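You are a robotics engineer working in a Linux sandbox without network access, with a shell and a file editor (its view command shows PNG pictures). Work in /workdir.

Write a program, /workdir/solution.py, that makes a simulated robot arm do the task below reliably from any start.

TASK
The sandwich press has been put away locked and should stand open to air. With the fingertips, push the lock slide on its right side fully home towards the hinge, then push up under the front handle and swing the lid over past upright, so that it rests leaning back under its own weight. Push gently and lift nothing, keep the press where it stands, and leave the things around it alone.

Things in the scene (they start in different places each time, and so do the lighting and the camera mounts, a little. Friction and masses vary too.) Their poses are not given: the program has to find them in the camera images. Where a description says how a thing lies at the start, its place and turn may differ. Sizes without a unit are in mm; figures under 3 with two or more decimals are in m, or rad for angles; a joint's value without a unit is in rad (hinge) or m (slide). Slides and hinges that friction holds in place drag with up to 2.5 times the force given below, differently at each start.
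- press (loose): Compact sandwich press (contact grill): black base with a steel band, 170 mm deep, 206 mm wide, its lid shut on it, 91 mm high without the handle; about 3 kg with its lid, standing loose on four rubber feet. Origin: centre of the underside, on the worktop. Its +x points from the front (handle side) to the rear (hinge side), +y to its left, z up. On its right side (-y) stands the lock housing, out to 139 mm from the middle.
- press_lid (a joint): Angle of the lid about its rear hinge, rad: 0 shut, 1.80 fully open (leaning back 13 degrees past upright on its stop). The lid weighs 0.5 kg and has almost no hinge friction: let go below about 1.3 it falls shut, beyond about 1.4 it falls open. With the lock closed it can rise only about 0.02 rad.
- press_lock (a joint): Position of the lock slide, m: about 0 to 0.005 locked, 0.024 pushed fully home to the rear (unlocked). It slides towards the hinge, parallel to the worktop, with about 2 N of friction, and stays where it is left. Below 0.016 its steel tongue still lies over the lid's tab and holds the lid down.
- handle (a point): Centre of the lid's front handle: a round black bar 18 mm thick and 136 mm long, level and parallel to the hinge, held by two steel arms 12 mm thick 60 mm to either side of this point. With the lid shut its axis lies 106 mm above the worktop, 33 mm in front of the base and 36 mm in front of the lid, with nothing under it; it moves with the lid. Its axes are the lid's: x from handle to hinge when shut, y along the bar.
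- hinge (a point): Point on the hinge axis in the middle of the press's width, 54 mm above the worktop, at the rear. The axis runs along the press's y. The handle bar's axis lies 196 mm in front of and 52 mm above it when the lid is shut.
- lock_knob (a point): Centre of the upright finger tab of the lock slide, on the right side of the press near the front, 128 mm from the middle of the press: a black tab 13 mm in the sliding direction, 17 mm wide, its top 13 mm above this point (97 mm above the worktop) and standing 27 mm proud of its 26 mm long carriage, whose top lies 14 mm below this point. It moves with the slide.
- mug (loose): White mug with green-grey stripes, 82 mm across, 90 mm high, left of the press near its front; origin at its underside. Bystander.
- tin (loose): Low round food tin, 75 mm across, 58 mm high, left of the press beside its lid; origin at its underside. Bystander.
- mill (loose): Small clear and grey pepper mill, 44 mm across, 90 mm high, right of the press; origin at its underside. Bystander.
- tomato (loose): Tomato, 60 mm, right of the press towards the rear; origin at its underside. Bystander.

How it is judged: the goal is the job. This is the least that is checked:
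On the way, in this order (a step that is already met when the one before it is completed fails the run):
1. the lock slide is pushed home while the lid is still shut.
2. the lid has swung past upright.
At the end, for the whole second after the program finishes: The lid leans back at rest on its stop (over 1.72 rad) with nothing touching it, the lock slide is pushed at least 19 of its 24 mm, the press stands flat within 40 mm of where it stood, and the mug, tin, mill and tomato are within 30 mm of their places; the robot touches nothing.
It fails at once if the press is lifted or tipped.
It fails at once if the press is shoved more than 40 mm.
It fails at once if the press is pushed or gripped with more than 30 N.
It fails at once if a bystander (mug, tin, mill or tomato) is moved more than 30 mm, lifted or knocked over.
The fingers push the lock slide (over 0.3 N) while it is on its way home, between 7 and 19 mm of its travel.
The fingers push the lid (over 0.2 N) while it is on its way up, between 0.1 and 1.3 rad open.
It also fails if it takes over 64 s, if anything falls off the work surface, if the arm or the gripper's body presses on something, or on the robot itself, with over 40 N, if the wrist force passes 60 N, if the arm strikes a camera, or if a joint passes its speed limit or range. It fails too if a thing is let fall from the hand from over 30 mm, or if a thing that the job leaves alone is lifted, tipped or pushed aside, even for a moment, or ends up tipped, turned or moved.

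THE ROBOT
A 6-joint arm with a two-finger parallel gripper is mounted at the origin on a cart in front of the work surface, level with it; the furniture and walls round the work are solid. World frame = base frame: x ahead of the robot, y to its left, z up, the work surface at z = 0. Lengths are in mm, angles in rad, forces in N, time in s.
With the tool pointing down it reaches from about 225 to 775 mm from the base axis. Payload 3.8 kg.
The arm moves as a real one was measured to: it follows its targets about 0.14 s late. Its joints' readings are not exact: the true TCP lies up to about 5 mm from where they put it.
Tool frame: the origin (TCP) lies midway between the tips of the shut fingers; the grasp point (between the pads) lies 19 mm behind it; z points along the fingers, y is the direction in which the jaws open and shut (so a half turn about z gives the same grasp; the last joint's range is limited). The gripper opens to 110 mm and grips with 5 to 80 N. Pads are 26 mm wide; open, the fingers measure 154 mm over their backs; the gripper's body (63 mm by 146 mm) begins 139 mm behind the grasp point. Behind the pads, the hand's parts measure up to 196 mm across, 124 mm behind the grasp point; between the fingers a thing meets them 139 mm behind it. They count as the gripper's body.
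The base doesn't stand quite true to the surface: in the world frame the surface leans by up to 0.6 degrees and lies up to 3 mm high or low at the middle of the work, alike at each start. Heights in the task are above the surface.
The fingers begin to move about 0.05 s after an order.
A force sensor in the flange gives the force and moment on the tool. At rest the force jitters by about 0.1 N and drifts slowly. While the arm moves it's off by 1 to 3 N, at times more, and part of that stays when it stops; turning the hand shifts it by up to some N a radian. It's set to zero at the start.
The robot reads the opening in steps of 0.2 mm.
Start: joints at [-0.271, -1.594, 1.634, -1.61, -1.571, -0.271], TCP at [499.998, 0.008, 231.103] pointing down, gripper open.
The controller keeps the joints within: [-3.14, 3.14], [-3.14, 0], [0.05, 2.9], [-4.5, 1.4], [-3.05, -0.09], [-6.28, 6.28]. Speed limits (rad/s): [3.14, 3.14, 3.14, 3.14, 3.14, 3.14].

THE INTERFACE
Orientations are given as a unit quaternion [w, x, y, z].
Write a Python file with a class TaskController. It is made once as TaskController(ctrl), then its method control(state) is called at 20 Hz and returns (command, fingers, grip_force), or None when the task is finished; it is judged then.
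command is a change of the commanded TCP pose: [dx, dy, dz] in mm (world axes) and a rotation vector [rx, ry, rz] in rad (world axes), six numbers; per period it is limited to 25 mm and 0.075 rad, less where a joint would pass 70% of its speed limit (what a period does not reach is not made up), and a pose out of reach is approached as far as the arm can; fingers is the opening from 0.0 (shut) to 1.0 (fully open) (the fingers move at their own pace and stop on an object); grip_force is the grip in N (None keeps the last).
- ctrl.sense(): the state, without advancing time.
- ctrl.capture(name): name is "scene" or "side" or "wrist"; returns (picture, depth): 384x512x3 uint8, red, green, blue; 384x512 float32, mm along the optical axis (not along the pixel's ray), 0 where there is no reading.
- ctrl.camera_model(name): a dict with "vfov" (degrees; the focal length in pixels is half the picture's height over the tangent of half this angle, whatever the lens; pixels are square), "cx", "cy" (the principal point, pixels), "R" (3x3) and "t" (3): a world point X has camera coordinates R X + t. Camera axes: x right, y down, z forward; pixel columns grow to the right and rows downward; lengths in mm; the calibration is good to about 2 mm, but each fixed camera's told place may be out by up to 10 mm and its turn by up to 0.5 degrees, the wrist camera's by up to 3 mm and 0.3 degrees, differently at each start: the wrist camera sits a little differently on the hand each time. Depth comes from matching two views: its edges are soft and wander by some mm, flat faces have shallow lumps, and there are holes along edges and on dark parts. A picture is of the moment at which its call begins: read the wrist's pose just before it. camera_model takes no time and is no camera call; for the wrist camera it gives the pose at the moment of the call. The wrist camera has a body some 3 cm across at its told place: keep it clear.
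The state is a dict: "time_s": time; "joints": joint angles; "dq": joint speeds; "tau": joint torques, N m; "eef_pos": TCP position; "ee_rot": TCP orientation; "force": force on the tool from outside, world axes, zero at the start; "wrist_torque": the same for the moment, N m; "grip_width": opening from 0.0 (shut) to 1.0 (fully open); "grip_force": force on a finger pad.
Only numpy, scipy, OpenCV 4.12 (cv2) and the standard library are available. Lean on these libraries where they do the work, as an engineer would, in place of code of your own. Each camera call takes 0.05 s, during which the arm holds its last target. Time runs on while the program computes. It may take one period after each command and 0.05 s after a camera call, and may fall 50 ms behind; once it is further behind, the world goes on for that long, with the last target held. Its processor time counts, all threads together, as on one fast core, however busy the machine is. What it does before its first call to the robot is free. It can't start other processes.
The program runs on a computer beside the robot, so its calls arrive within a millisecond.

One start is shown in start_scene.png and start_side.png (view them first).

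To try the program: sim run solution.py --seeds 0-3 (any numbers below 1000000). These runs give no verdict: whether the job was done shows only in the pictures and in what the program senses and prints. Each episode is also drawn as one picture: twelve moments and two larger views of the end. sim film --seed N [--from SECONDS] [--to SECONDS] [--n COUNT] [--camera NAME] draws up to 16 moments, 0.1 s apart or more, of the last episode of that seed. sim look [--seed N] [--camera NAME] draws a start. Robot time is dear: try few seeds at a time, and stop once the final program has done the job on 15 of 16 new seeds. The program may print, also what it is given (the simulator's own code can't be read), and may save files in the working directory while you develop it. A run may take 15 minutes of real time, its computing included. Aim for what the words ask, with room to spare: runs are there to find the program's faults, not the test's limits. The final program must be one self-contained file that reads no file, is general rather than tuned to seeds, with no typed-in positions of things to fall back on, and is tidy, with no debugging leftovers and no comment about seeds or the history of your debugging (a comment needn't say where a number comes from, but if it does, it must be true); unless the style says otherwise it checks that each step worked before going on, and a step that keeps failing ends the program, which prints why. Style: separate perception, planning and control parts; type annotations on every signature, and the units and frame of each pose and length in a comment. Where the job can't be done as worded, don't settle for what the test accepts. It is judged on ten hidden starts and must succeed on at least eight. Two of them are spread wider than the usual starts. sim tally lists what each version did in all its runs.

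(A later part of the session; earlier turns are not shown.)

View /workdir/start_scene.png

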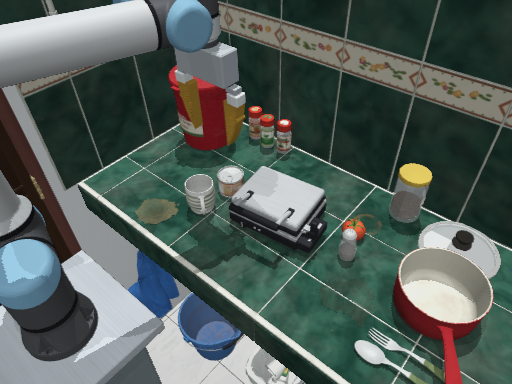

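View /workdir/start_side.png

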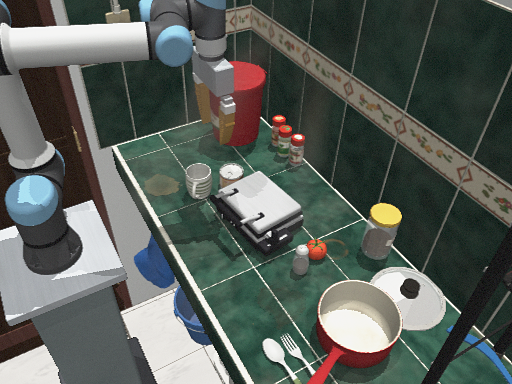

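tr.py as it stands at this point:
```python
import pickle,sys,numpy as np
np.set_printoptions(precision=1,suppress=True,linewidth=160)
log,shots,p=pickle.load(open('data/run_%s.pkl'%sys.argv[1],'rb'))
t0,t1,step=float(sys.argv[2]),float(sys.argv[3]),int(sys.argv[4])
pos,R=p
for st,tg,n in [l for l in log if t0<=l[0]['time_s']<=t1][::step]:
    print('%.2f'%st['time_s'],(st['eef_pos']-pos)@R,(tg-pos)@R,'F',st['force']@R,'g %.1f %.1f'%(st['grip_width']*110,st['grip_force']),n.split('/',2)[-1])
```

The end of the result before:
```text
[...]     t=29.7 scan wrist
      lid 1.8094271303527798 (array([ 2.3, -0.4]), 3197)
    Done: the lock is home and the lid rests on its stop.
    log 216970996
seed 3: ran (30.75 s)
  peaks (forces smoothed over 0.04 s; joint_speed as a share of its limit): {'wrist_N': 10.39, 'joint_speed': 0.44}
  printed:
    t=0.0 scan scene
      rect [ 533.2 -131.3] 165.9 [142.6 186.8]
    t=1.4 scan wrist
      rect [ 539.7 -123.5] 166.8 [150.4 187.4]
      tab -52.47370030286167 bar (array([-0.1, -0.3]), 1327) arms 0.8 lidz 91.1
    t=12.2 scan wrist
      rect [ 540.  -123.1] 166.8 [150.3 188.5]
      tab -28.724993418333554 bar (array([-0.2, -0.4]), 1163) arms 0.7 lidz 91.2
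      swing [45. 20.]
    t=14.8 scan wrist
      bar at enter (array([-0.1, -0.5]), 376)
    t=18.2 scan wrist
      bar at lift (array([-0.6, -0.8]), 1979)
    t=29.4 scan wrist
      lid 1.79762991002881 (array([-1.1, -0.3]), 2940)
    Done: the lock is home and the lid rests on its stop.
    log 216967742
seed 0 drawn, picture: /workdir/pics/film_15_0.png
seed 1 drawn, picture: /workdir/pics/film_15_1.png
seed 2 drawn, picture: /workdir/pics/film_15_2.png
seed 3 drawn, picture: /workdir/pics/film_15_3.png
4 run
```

```bash
cd /workdir; python3 tr.py 216967695 15.4 30 5;  python3 tr.py 216970996 16.5 23 5; cat > summ.py <<'E'
import pickle,sys,numpy as np
np.set_printoptions(precision=1,suppress=True,linewidth=160)
for tag in sys.argv[1:]:
    log,shots,p=pickle.load(open('data/run_%s.pkl'%tag,'rb')); pos,R=p
    o=[]
    for ph in ('push_to_stop','enter','tuck','lift','leave'):
        L=[l[0] for l in log if l[2].endswith(ph)]
        F=np.array([s['force'] for s in L])@R; F-=F[0]; k=np.argmax(np.linalg.norm(F,axis=1))
        o.append('%s %s pad %.1f'%(ph[:4],F[k],max(s['grip_force'] for s in L)))
    Q=np.array([l[0]['joints'] for l in log]); print(tag,' | '.join(o),'q2 %.2f q3 %.2f q5 %.2f..%.2f'%(Q[:,1].min(),Q[:,2].max(),Q[:,4].min(),Q[:,4].max()))
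E
python3 summ.py 216967695 216968897 216970996 216967742; sim film --seed 3 --from 14 --to 30 --n 12 --camera side
```

```text
15.40 [-133.5   -0.1  141.8] [-133.8    0.   141.4] F [-4.  -5.1 -2.6] g 46.0 0.0 open_lid/move/settle/hold
15.70 [-133.6   -0.   141.3] [-132.9   -0.   139.5] F [-3.9 -5.  -2.2] g 46.0 0.0 open_lid/enter/enter
15.95 [-132.1    0.   137.9] [-129.7   -0.   132.2] F [-4.4 -4.2 -2.2] g 46.0 0.0 open_lid/enter/enter
16.20 [-128.4   -0.   129.5] [-124.8    0.   121.4] F [-4.  -5.2 -2.6] g 46.0 0.0 open_lid/enter/enter
16.45 [-123.4    0.   118.3] [-119.7    0.   109.9] F [-4.3 -5.1 -2.4] g 46.0 0.0 open_lid/enter/enter
16.70 [-118.6    0.   107.4] [-115.7   -0.   100.9] F [-4.8 -4.6 -2.5] g 46.0 0.0 open_lid/enter/enter
16.95 [-115.2    0.    99.5] [-113.9   -0.    96.8] F [-3.7 -5.4 -2.6] g 46.0 0.0 open_lid/enter/enter
17.20 [-113.9    0.    96.8] [-113.4    0.    96.1] F [-3.8 -5.  -2. ] g 46.0 0.0 open_lid/tuck/tuck
17.45 [-112.9    0.    95.8] [-111.7    0.    94.3] F [-4.2 -5.5 -2.5] g 46.0 0.0 open_lid/tuck/tuck
17.70 [-110.7   -0.    93.5] [-108.7   -0.    91.8] F [-4.6 -4.7 -2.7] g 46.0 0.0 open_lid/tuck/tuck
17.95 [-107.4    0.    91.1] [-105.     0.    89.8] F [-3.9 -4.  -2.4] g 46.0 0.0 open_lid/tuck/tuck
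18.20 [-103.8    0.    89.2] [-101.8    0.    88.6] F [-3.6 -5.6 -4.3] g 46.0 0.0 open_lid/tuck/tuck
18.45 [-101.2    0.    88.2] [-100.2   -0.    88.2] F [-3.3 -5.2 -3.5] g 46.0 0.0 open_lid/tuck/tuck
18.70 [-100.2    0.    88.1] [-100.2   -0.    88.2] F [-2.8 -4.7 -3.9] g 34.3 0.0 open_lid/settle
19.00 [-100.1    0.    88.2] [-100.1   -0.    88.4] F [-2.9 -5.2 -3.8] g 31.9 0.0 open_lid/lift/lift
19.25 [-100.    -0.    88.7] [-99.8  -0.   89.9] F [-3.1 -4.6 -4. ] g 31.9 0.0 open_lid/lift/lift
19.50 [-99.7  -0.   90.6] [-99.3   0.   92.9] F [-2.9 -4.7 -4.3] g 31.9 0.0 open_lid/lift/lift
19.75 [-99.   -0.   93.9] [-98.4   0.   97.1] F [-2.9 -4.8 -4.3] g 31.9 0.0 open_lid/lift/lift
20.00 [-98.1   0.   98.3] [-97.1  -0.  102.7] F [-2.7 -4.5 -6.2] g 31.9 0.6 open_lid/lift/lift
20.25 [-96.7   0.1 104.1] [-95.2  -0.  109.4] F [-2.9 -4.8 -6.6] g 31.9 0.6 open_lid/lift/lift
20.50 [-94.8   0.1 111.1] [-92.8   0.  117.3] F [-2.5 -4.7 -6.7] g 31.9 0.6 open_lid/lift/lift
20.75 [-92.1   0.1 119.2] [-89.7  -0.  126.1] F [-3.3 -4.6 -6.2] g 31.9 0.6 open_lid/lift/lift
21.00 [-88.8   0.1 128.3] [-85.7  -0.  135.8] F [-3.3 -4.8 -6. ] g 31.9 0.6 open_lid/lift/lift
21.25 [-84.5   0.1 138.1] [-80.8   0.  146.1] F [-2.6 -4.2 -5.9] g 31.9 0.6 open_lid/lift/lift
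21.50 [-79.4   0.1 148.6] [-74.8   0.  157. ] F [-3.3 -4.2 -6.7] g 31.9 0.7 open_lid/lift/lift
21.75 [-73.1   0.1 159.5] [-67.8  -0.  168.1] F [-3.6 -3.  -6.2] g 31.9 0.6 open_lid/lift/lift
22.00 [-65.8   0.1 170.7] [-59.6  -0.  179.3] F [-3.9 -4.3 -5.5] g 31.9 0.6 open_lid/lift/lift
22.25 [-57.4   0.1 181.9] [-50.3   0.  190.4] F [-4.2 -5.  -5.9] g 31.9 0.6 open_lid/lift/lift
22.50 [-47.8   0.1 192.8] [-39.9  -0.  201. ] F [-3.6 -4.7 -5.7] g 31.9 0.6 open_lid/lift/lift
22.75 [-37.1   0.  203.4] [-28.3  -0.  210.9] F [-3.7 -4.4 -5.6] g 31.9 0.6 open_lid/lift/lift
23.00 [-24.9  -0.  212.7] [-14.9   0.  218.7] F [-5.8 -5.4 -3.2] g 31.9 0.6 open_lid/lift/lift
23.25 [-11.3  -0.  220.5] [ -0.8  -0.  225.6] F [-5.4 -4.8 -3.1] g 31.9 0.5 open_lid/lift/lift
23.50 [  2.9  -0.  227.1] [ 13.9  -0.  231.4] F [-5.4 -4.2 -3.7] g 31.9 0.4 open_lid/lift/lift
23.75 [ 17.7  -0.  232.6] [ 28.9   0.  235.9] F [-5.6 -4.6 -3.4] g 31.9 0.4 open_lid/lift/lift
24.00 [ 32.8  -0.  236.9] [ 44.1   0.  239.3] F [-5.1 -5.3 -3.3] g 31.9 0.3 open_lid/lift/lift
24.25 [ 48.    0.  239.9] [ 59.3  -0.  241.4] F [-4.  -4.2 -2.7] g 31.9 0.2 open_lid/lift/lift
24.50 [ 63.1   0.  241.8] [ 74.1   0.  242.4] F [-4.9 -5.2 -3.3] g 31.9 0.2 open_lid/lift/lift
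24.75 [ 77.8   0.  242.4] [ 88.5   0.  242.3] F [-5.3 -5.2 -3.4] g 31.9 0.1 open_lid/lift/lift
25.00 [ 92.   -0.  242.1] [102.1   0.  241.3] F [-4.4 -5.2 -3.2] g 31.9 0.1 open_lid/lift/lift
25.25 [105.5   0.  240.9] [115.    0.  239.4] F [-3.3 -5.6 -2.6] g 31.9 0.0 open_lid/lift/lift
25.50 [118.1   0.  238.8] [126.9   0.  236.9] F [-4.2 -4.6 -2.7] g 31.9 0.0 open_lid/lift/lift
25.75 [129.8   0.  236.3] [137.7  -0.  234. ] F [-4.4 -4.8 -1.5] g 31.9 0.0 open_lid/lift/lift
26.00 [140.3   0.  233.3] [147.4  -0.  230.9] F [-4.  -4.8 -2.3] g 31.9 0.2 open_lid/lift/lift
26.25 [149.7  -0.  230.2] [155.9  -0.  227.7] F [-3.8 -5.1 -2.6] g 31.9 0.2 open_lid/lift/lift
26.50 [157.8  -0.  226.9] [163.1  -0.  224.6] F [-4.2 -5.  -2.2] g 31.9 0.2 open_lid/lift/lift
26.75 [164.8   0.  223.9] [169.1   0.  221.8] F [-3.4 -5.4 -3. ] g 31.9 0.2 open_lid/lift/lift
27.00 [170.5  -0.  221.1] [173.9  -0.  219.3] F [-4.4 -4.8 -2.3] g 31.9 0.2 open_lid/lift/lift
27.25 [174.9   0.  218.8] [177.5  -0.  217.5] F [-4.  -4.7 -3. ] g 31.9 0.0 open_lid/lift/lift
27.50 [178.1   0.  217.1] [179.8   0.  216.2] F [-4.4 -4.2 -2.1] g 31.9 0.0 open_lid/lift/lift
27.75 [180.2   0.  216. ] [180.9   0.  215.5] F [-4.6 -4.9 -2.3] g 31.9 0.0 open_lid/lift/lift
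28.00 [180.9   0.  215.5] [181.   -0.  215.5] F [-4.9 -4.8 -2.3] g 31.9 0.0 open_lid/hold
28.25 [181.    0.  215.5] [181.   -0.  215.5] F [-4.7 -4.9 -2.5] g 31.9 0.0 open_lid/hold
28.50 [181.    0.  215.5] [181.   -0.  215.5] F [-4.8 -5.1 -2.4] g 45.8 0.0 open_lid/hold
28.75 [180.8   0.  215.8] [179.4   0.  219. ] F [-5.  -4.9 -2.6] g 46.0 0.0 open_lid/leave/leave
29.00 [178.  -0. 222.] [173.7   0.  231.8] F [-3.1 -4.7 -2.6] g 46.0 0.0 open_lid/leave/leave
29.25 [171.7   0.  236.2] [166.1   0.  248.8] F [-4.1 -5.  -3.2] g 46.0 0.0 open_lid/leave/leave
29.50 [164.4   0.  252.9] [159.8   0.  263. ] F [-4.7 -4.1 -2.5] g 46.0 0.0 open_lid/leave/leave
29.75 [159.  -0. 265.] [157.4  -0.  268.5] F [-4.1 -3.9 -2.5] g 46.0 0.0 open_lid/leave/leave
30.00 [157.5   0.  268.4] [157.4  -0.  268.5] F [-4.2 -4.5 -3. ] g 46.0 0.0 open_lid/settle/hold
16.50 [-114.8    0.    98.7] [-112.8   -0.    94.3] F [-0.2  1.1  0.4] g 46.0 0.0 open_lid/enter/enter
16.75 [-112.6   -0.    93.9] [-112.2   -0.    93.1] F [-0.9  0.5  0.5] g 46.0 0.0 open_lid/tuck/tuck
17.00 [-111.8   -0.    92.9] [-110.8    0.    91.8] F [-0.3  0.5  0.2] g 46.0 0.0 open_lid/tuck/tuck
17.25 [-110.     0.    91.2] [-108.    -0.    89.6] F [-0.9  1.   0.4] g 46.0 0.0 open_lid/tuck/tuck
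17.50 [-106.8    0.1   88.9] [-104.2   -0.    87.5] F [-0.6  0.8  0. ] g 46.0 0.0 open_lid/tuck/tuck
17.75 [-102.9    0.1   86.9] [-100.4    0.    86.1] F [-1.7  0.6 -0.5] g 46.0 0.0 open_lid/tuck/tuck
18.00 [-99.5   0.1  85.8] [-97.9   0.   85.6] F [-1.4  0.9  0.6] g 46.0 0.0 open_lid/tuck/tuck
18.25 [-97.7   0.   85.4] [-97.5   0.   85.5] F [-1.5  1.4  1.3] g 46.0 0.0 open_lid/settle
18.50 [-97.5  -0.   85.5] [-97.5   0.   85.5] F [-2.1  1.4  0.8] g 32.1 0.0 open_lid/lift/lift
18.80 [-97.4  -0.   85.7] [-97.3   0.   86.5] F [-1.7  1.4  0.9] g 31.9 0.0 open_lid/lift/lift
19.05 [-97.2   0.   87. ] [-96.9   0.   88.9] F [-1.9  1.   0.2] g 31.9 0.0 open_lid/lift/lift
19.30 [-96.7   0.   89.8] [-96.1   0.   92.6] F [-1.3  1.2  0.2] g 31.9 0.0 open_lid/lift/lift
19.55 [-95.9  -0.   93.8] [-95.    0.   97.6] F [-1.5  0.8 -0.4] g 31.9 0.0 open_lid/lift/lift
19.80 [-94.8  -0.   98.8] [-93.4   0.  103.9] F [-1.3  1.  -2.1] g 31.9 0.7 open_lid/lift/lift
20.05 [-93.    0.  105.4] [-91.3  -0.  111.3] F [-1.1  0.7 -2.5] g 31.9 0.7 open_lid/lift/lift
20.30 [-90.7   0.  113.1] [-88.5  -0.  119.7] F [-1.2  0.8 -2.5] g 31.9 0.7 open_lid/lift/lift
20.55 [-87.7   0.  121.8] [-84.8  -0.  129. ] F [-1.1  1.1 -2.8] g 31.9 0.8 open_lid/lift/lift
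20.80 [-83.9   0.  131.2] [-80.3   0.  139.1] F [-1.3  1.1 -2.3] g 31.9 0.7 open_lid/lift/lift
21.05 [-79.1   0.  141.5] [-74.9   0.  149.8] F [-1.9  1.9 -2. ] g 31.9 0.7 open_lid/lift/lift
21.30 [-73.4   0.  152.2] [-68.3   0.  160.8] F [-2.1  1.7 -2.8] g 31.9 0.7 open_lid/lift/lift
21.55 [-66.5   0.  163.3] [-60.6   0.  171.9] F [-1.3  1.2 -2.5] g 31.9 0.7 open_lid/lift/lift
21.80 [-58.5   0.  174.5] [-51.8   0.  183. ] F [-1.2  0.8 -2.6] g 31.9 0.7 open_lid/lift/lift
22.05 [-49.4   0.  185.4] [-41.9   0.  193.8] F [-0.7  0.8 -2.1] g 31.9 0.7 open_lid/lift/lift
22.30 [-39.3   0.  196.1] [-30.9   0.  204.1] F [-1.5  1.  -2.1] g 31.9 0.7 open_lid/lift/lift
22.55 [-27.8   0.  206.2] [-18.2  -0.  212.6] F [-1.5  0.9 -1.9] g 31.9 0.7 open_lid/lift/lift
22.80 [-14.7   0.1 214.5] [ -4.4   0.  219.9] F [-3.5  0.3  0.7] g 31.9 0.7 open_lid/lift/lift
216967695 push [-7.4 -1.3  4.5] pad 3.6 | ente [-1.1  0.6  0. ] pad 0.0 | tuck [ 0.2 -0.6 -2.4] pad 0.0 | lift [-3.8  0.2  0.5] pad 0.7 | leav [ 1.4 -0.  -1.4] pad 0.0 q2 -1.93 q3 2.70 q5 -1.91..-1.56
216968897 push [-6.8 -0.1  3.5] pad 3.3 | ente [-1.2  0.9 -0.6] pad 0.0 | tuck [-1.9 -0.8 -0. ] pad 0.0 | lift [ 0.4  0.1 -3.9] pad 0.7 | leav [1.5 0.  0.1] pad 0.0 q2 -1.93 q3 2.64 q5 -1.57..-0.81
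216970996 push [-7.1 -2.1  2.8] pad 3.1 | ente [ 1.2  0.2 -0.5] pad 0.0 | tuck [-0.5 -0.3 -1.1] pad 0.0 | lift [ 1.3  0.2 -3.9] pad 0.8 | leav [ 1.2  0.4 -0.5] pad 0.0 q2 -1.93 q3 2.64 q5 -1.90..-1.56
216967742 push [-7.1 -0.1  2.9] pad 3.6 | ente [1.  1.  0.7] pad 0.0 | tuck [ 0.6  1.4 -0.1] pad 0.0 | lift [-0.  -0.2 -4.5] pad 1.0 | leav [ 0.9  1.  -0.9] pad 0.0 q2 -2.08 q3 2.69 q5 -1.57..-0.72
picture: /workdir/pics/part_0_3.png
```

View /workdir/pics/part_0_3.png

```bash
cd /workdir; sed -n '/^# ---.* control/,$p' solution.py; awk 'length>100' solution.py
```

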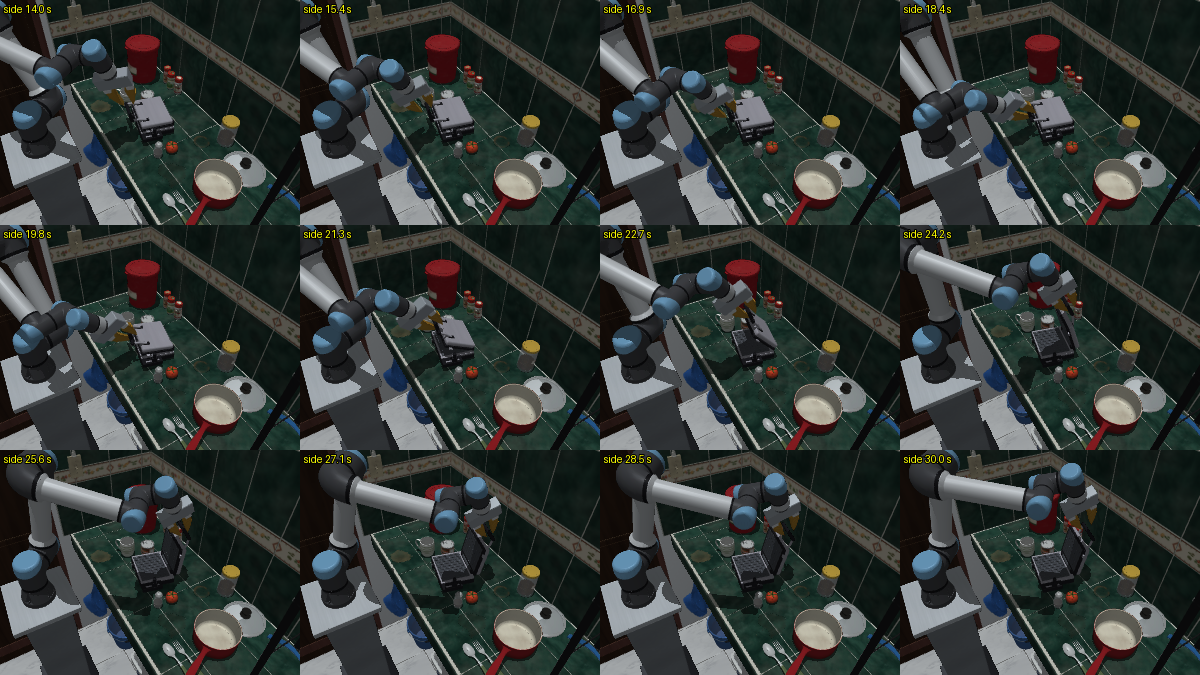

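```text
# ------------------------------------------------------------------- control

GRIP_FORCE = 20.0  # N; the jaws only ever shut on each other
TRAVEL_SPEED, TURN_SPEED = 150.0, 0.7  # mean speeds in free space, mm/s and rad/s
PUSH_SPEED, CREEP_SPEED = 10.0, 3.0  # on the lock tab, mm/s
BUMP_FORCE = 10.0  # change of force that stops a move, N
END_STOP_RISE = 3.0  # rise over the slide's friction that marks its end stop, N
HOME_TOLERANCE = 2.5  # mm
OPEN_ANGLE = 1.73  # least measured lid angle that counts as on the stop, rad
ATTEMPTS = 3
TIME_LIMIT = 62.0  # s


class Arm:
    """Smooth, force-guarded moves of the TCP, one order per control period."""

    def __init__(self, state: dict[str, Any]) -> None:
        self.state = state
        self.target = self.pose  # commanded TCP pose (world, mm)
        self.opening = MAX_OPENING  # commanded jaw opening, mm

    @property
    def pose(self) -> Pose:
        """Measured TCP pose (world, mm)."""
        return Pose(np.array(self.state["eef_pos"], float),
                    Rotation.from_quat(np.roll(self.state["ee_rot"], -1)))

    @property
    def force(self) -> Array:
        """Force on the tool (world, N)."""
        return np.array(self.state["force"], float)

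    def step_to(self, target: Pose) -> Order:
        """The order that moves the commanded pose to a nearby target (world, mm)."""
        turn = (target.rot * self.target.rot.inv()).as_rotvec()
        command = np.concatenate([target.pos - self.target.pos, turn])
        self.target = target
        return command, self.opening / MAX_OPENING, GRIP_FORCE

    def hold(self, seconds: float) -> Steps[None]:
        for _ in range(round(seconds / PERIOD)):
            yield self.step_to(self.target)

    def settle(self) -> Steps[None]:
        """Wait for arm and fingers to arrive, and check that they did."""
        for _ in range(round(2.0 / PERIOD)):
            yield self.step_to(self.target)
            if (np.linalg.norm(self.pose.pos - self.target.pos) < 0.5
                    and abs(self.state["grip_width"] * MAX_OPENING - self.opening) < 1.5):
                yield from self.hold(0.1)
                return
        raise StepFailed("the arm or the fingers did not reach their target")

    def follow(self, path: Path, seconds: float, guard: float = BUMP_FORCE) -> Steps[bool]:
        """Follow a path; if the force changes by guard N, go back along it and return False."""
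        count = max(2, int(np.ceil(seconds / PERIOD)))
        shares = (1 - np.cos(np.linspace(0.0, np.pi, count + 1))) / 2
        rest = self.force
        for index in range(1, count + 1):
            yield self.step_to(path(shares[index]))
            if np.linalg.norm(self.force - rest) > guard:
                for share in shares[index - 1::-1]:
                    yield self.step_to(path(share))
                return False
        return True

    def move(self, goal: Pose, speed: float = TRAVEL_SPEED,
             guard: float = 2 * BUMP_FORCE) -> Steps[None]:
        """Go straight to a TCP pose (world, mm) at a mean speed (mm/s) and settle there."""
        start = self.target
        seconds = max(np.linalg.norm(goal.pos - start.pos) / speed,
                      (goal.rot * start.rot.inv()).magnitude() / TURN_SPEED, 0.5)
        if not (yield from self.follow(lambda share: start.blend(goal, share), seconds, guard)):
            raise StepFailed("the hand met something on a way that should be free")
        yield from self.settle()

    def push_to_stop(self, direction: Array, distance: float) -> Steps[None]:
        """Push along a unit direction (world) to an end stop about distance mm ahead."""
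        start, rest = self.target, self.force
        creep_from, give_up_at = distance - 6.0, distance + 6.0  # mm
        sent, friction = 0.0, 0.0  # mm, N
        recent: list[float] = []
        while sent < give_up_at:
            sent += PERIOD * (PUSH_SPEED if sent < creep_from else CREEP_SPEED)
            yield self.step_to(start.shifted(sent * direction))
            load = float((rest - self.force) @ direction)
            recent.append(load)
            if sent < creep_from:
                friction = max(friction, float(np.median(recent[-5:])))
            elif load > friction + END_STOP_RISE:
                return
            if load > BUMP_FORCE + END_STOP_RISE:
                return


class TaskController:
    """Runs the steps of the job in order and checks each with the wrist camera."""

    def __init__(self, ctrl: Any) -> None:
        self.ctrl = ctrl
        self.arm = Arm(ctrl.sense())
        self.job = self.run()

    def control(self, state: dict[str, Any]) -> Optional[Order]:
        self.arm.state = state
        try:
            if state["time_s"] > TIME_LIMIT:
                raise StepFailed("out of time")
            return next(self.job, None)
        except StepFailed as failure:
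            print(f"Stopped: {failure}.")
            return None

    def run(self) -> Steps[None]:
        press = self.find_press()
        for _ in range(ATTEMPTS):
            press = yield from self.unlock(press)
            if (yield from self.open_lid(press)):
                print("Done: the lock is home and the lid rests on its stop.")
                return
        raise StepFailed("the lid would not open")

    def scan(self, name: str) -> Array:
        """What a camera sees now, as points (world, mm)."""
        camera = self.ctrl.camera_model(name)
        return point_cloud(self.ctrl.capture(name)[1], camera)

    def find_press(self) -> Pose:
        """Rough pose of the press (world, mm), before the arm moves."""
        for name in ("scene", "side", "wrist") * ATTEMPTS:
            press = locate_press(self.scan(name), size_tolerance=25.0)
            if press is not None:
                return press
        raise StepFailed("no camera shows a shut press")

    def inspect(self, press: Pose) -> Steps[tuple[Pose, float]]:
        """From above: the press's pose (world, mm) and its lock tab's x (press frame, mm)."""
        self.arm.opening = MAX_OPENING
        for attempt in range(len(VIEW_POINTS)):
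            yield from self.arm.move(view_pose(press, attempt))
            cloud = self.scan("wrist")
            seen = locate_press(cloud, size_tolerance=12.0)
            if seen is not None:
                press = seen
                tab_x = locate_tab(press.to_local(cloud))
                if tab_x is not None:
                    return press, tab_x
        raise StepFailed("the wrist camera cannot make out the shut lid and the lock tab")

    def unlock(self, press: Pose) -> Steps[Pose]:
        """Push the slide until it is seen to be home; returns the press's pose (world, mm)."""
        press, tab_x = yield from self.inspect(press)
        pushes = 0
        while tab_x < TAB_HOME_X - HOME_TOLERANCE:
            if pushes == ATTEMPTS:
                raise StepFailed(f"the lock slide stays {TAB_HOME_X - tab_x:.0f} mm from home")
            yield from self.push_slide(press, tab_x)
            pushes += 1
            press, tab_x = yield from self.inspect(press)
        return press

    def push_slide(self, press: Pose, tab_x: float) -> Steps[None]:
        """One push on the tab at tab_x (press frame, mm) of the press (world, mm)."""
        arm = self.arm
        face_x = tab_x - TAB_LENGTH / 2 - RUN_UP
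        above = lock_pose(press, face_x, HOVER_HEIGHT)
        ready = lock_pose(press, face_x, PUSH_HEIGHT)
        rearward = press.rot.apply([1.0, 0.0, 0.0])
        arm.opening = 0.0
        yield from arm.move(above)
        if not (yield from arm.follow(lambda share: above.blend(ready, share), 1.5)):
            return
        yield from arm.settle()
        yield from arm.push_to_stop(rearward, RUN_UP + TAB_HOME_X - tab_x)
        yield from arm.move(arm.target.shifted(-6.0 * rearward))
        yield from arm.move(arm.target.shifted(above.pos - ready.pos))

    def open_lid(self, press: Pose) -> Steps[bool]:
        """Swing the lid of the press (world, mm) over; True if it is then seen on its stop."""
        arm = self.arm
        swing = plan_swing(press)
        arm.opening = WIDE_GAP
        yield from arm.move(swing.enter(0.0))
        if not (yield from arm.follow(swing.enter, 1.5)):
            return False
        swung = False
        if (yield from arm.follow(swing.tuck, 1.5)):
            arm.opening = SWING_GAP
            yield from arm.settle()
            swung = yield from arm.follow(swing.lift, 9.0)
            yield from arm.hold(0.3)
            arm.opening = WIDE_GAP
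            yield from arm.hold(0.4)
        if not swung:
            yield from arm.move(swing.enter(1.0))
            yield from arm.move(swing.enter(0.0))
            return False
        if not (yield from arm.follow(swing.leave, 1.2)):
            raise StepFailed("the fingers cannot get off the handle")
        yield from arm.settle()
        for _ in range(ATTEMPTS):
            angle = measure_lid_angle(press.to_local(self.scan("wrist")), LID_STOP)
            if angle is not None and angle > OPEN_ANGLE:
                return True
            yield from arm.hold(0.3)
        return False
```

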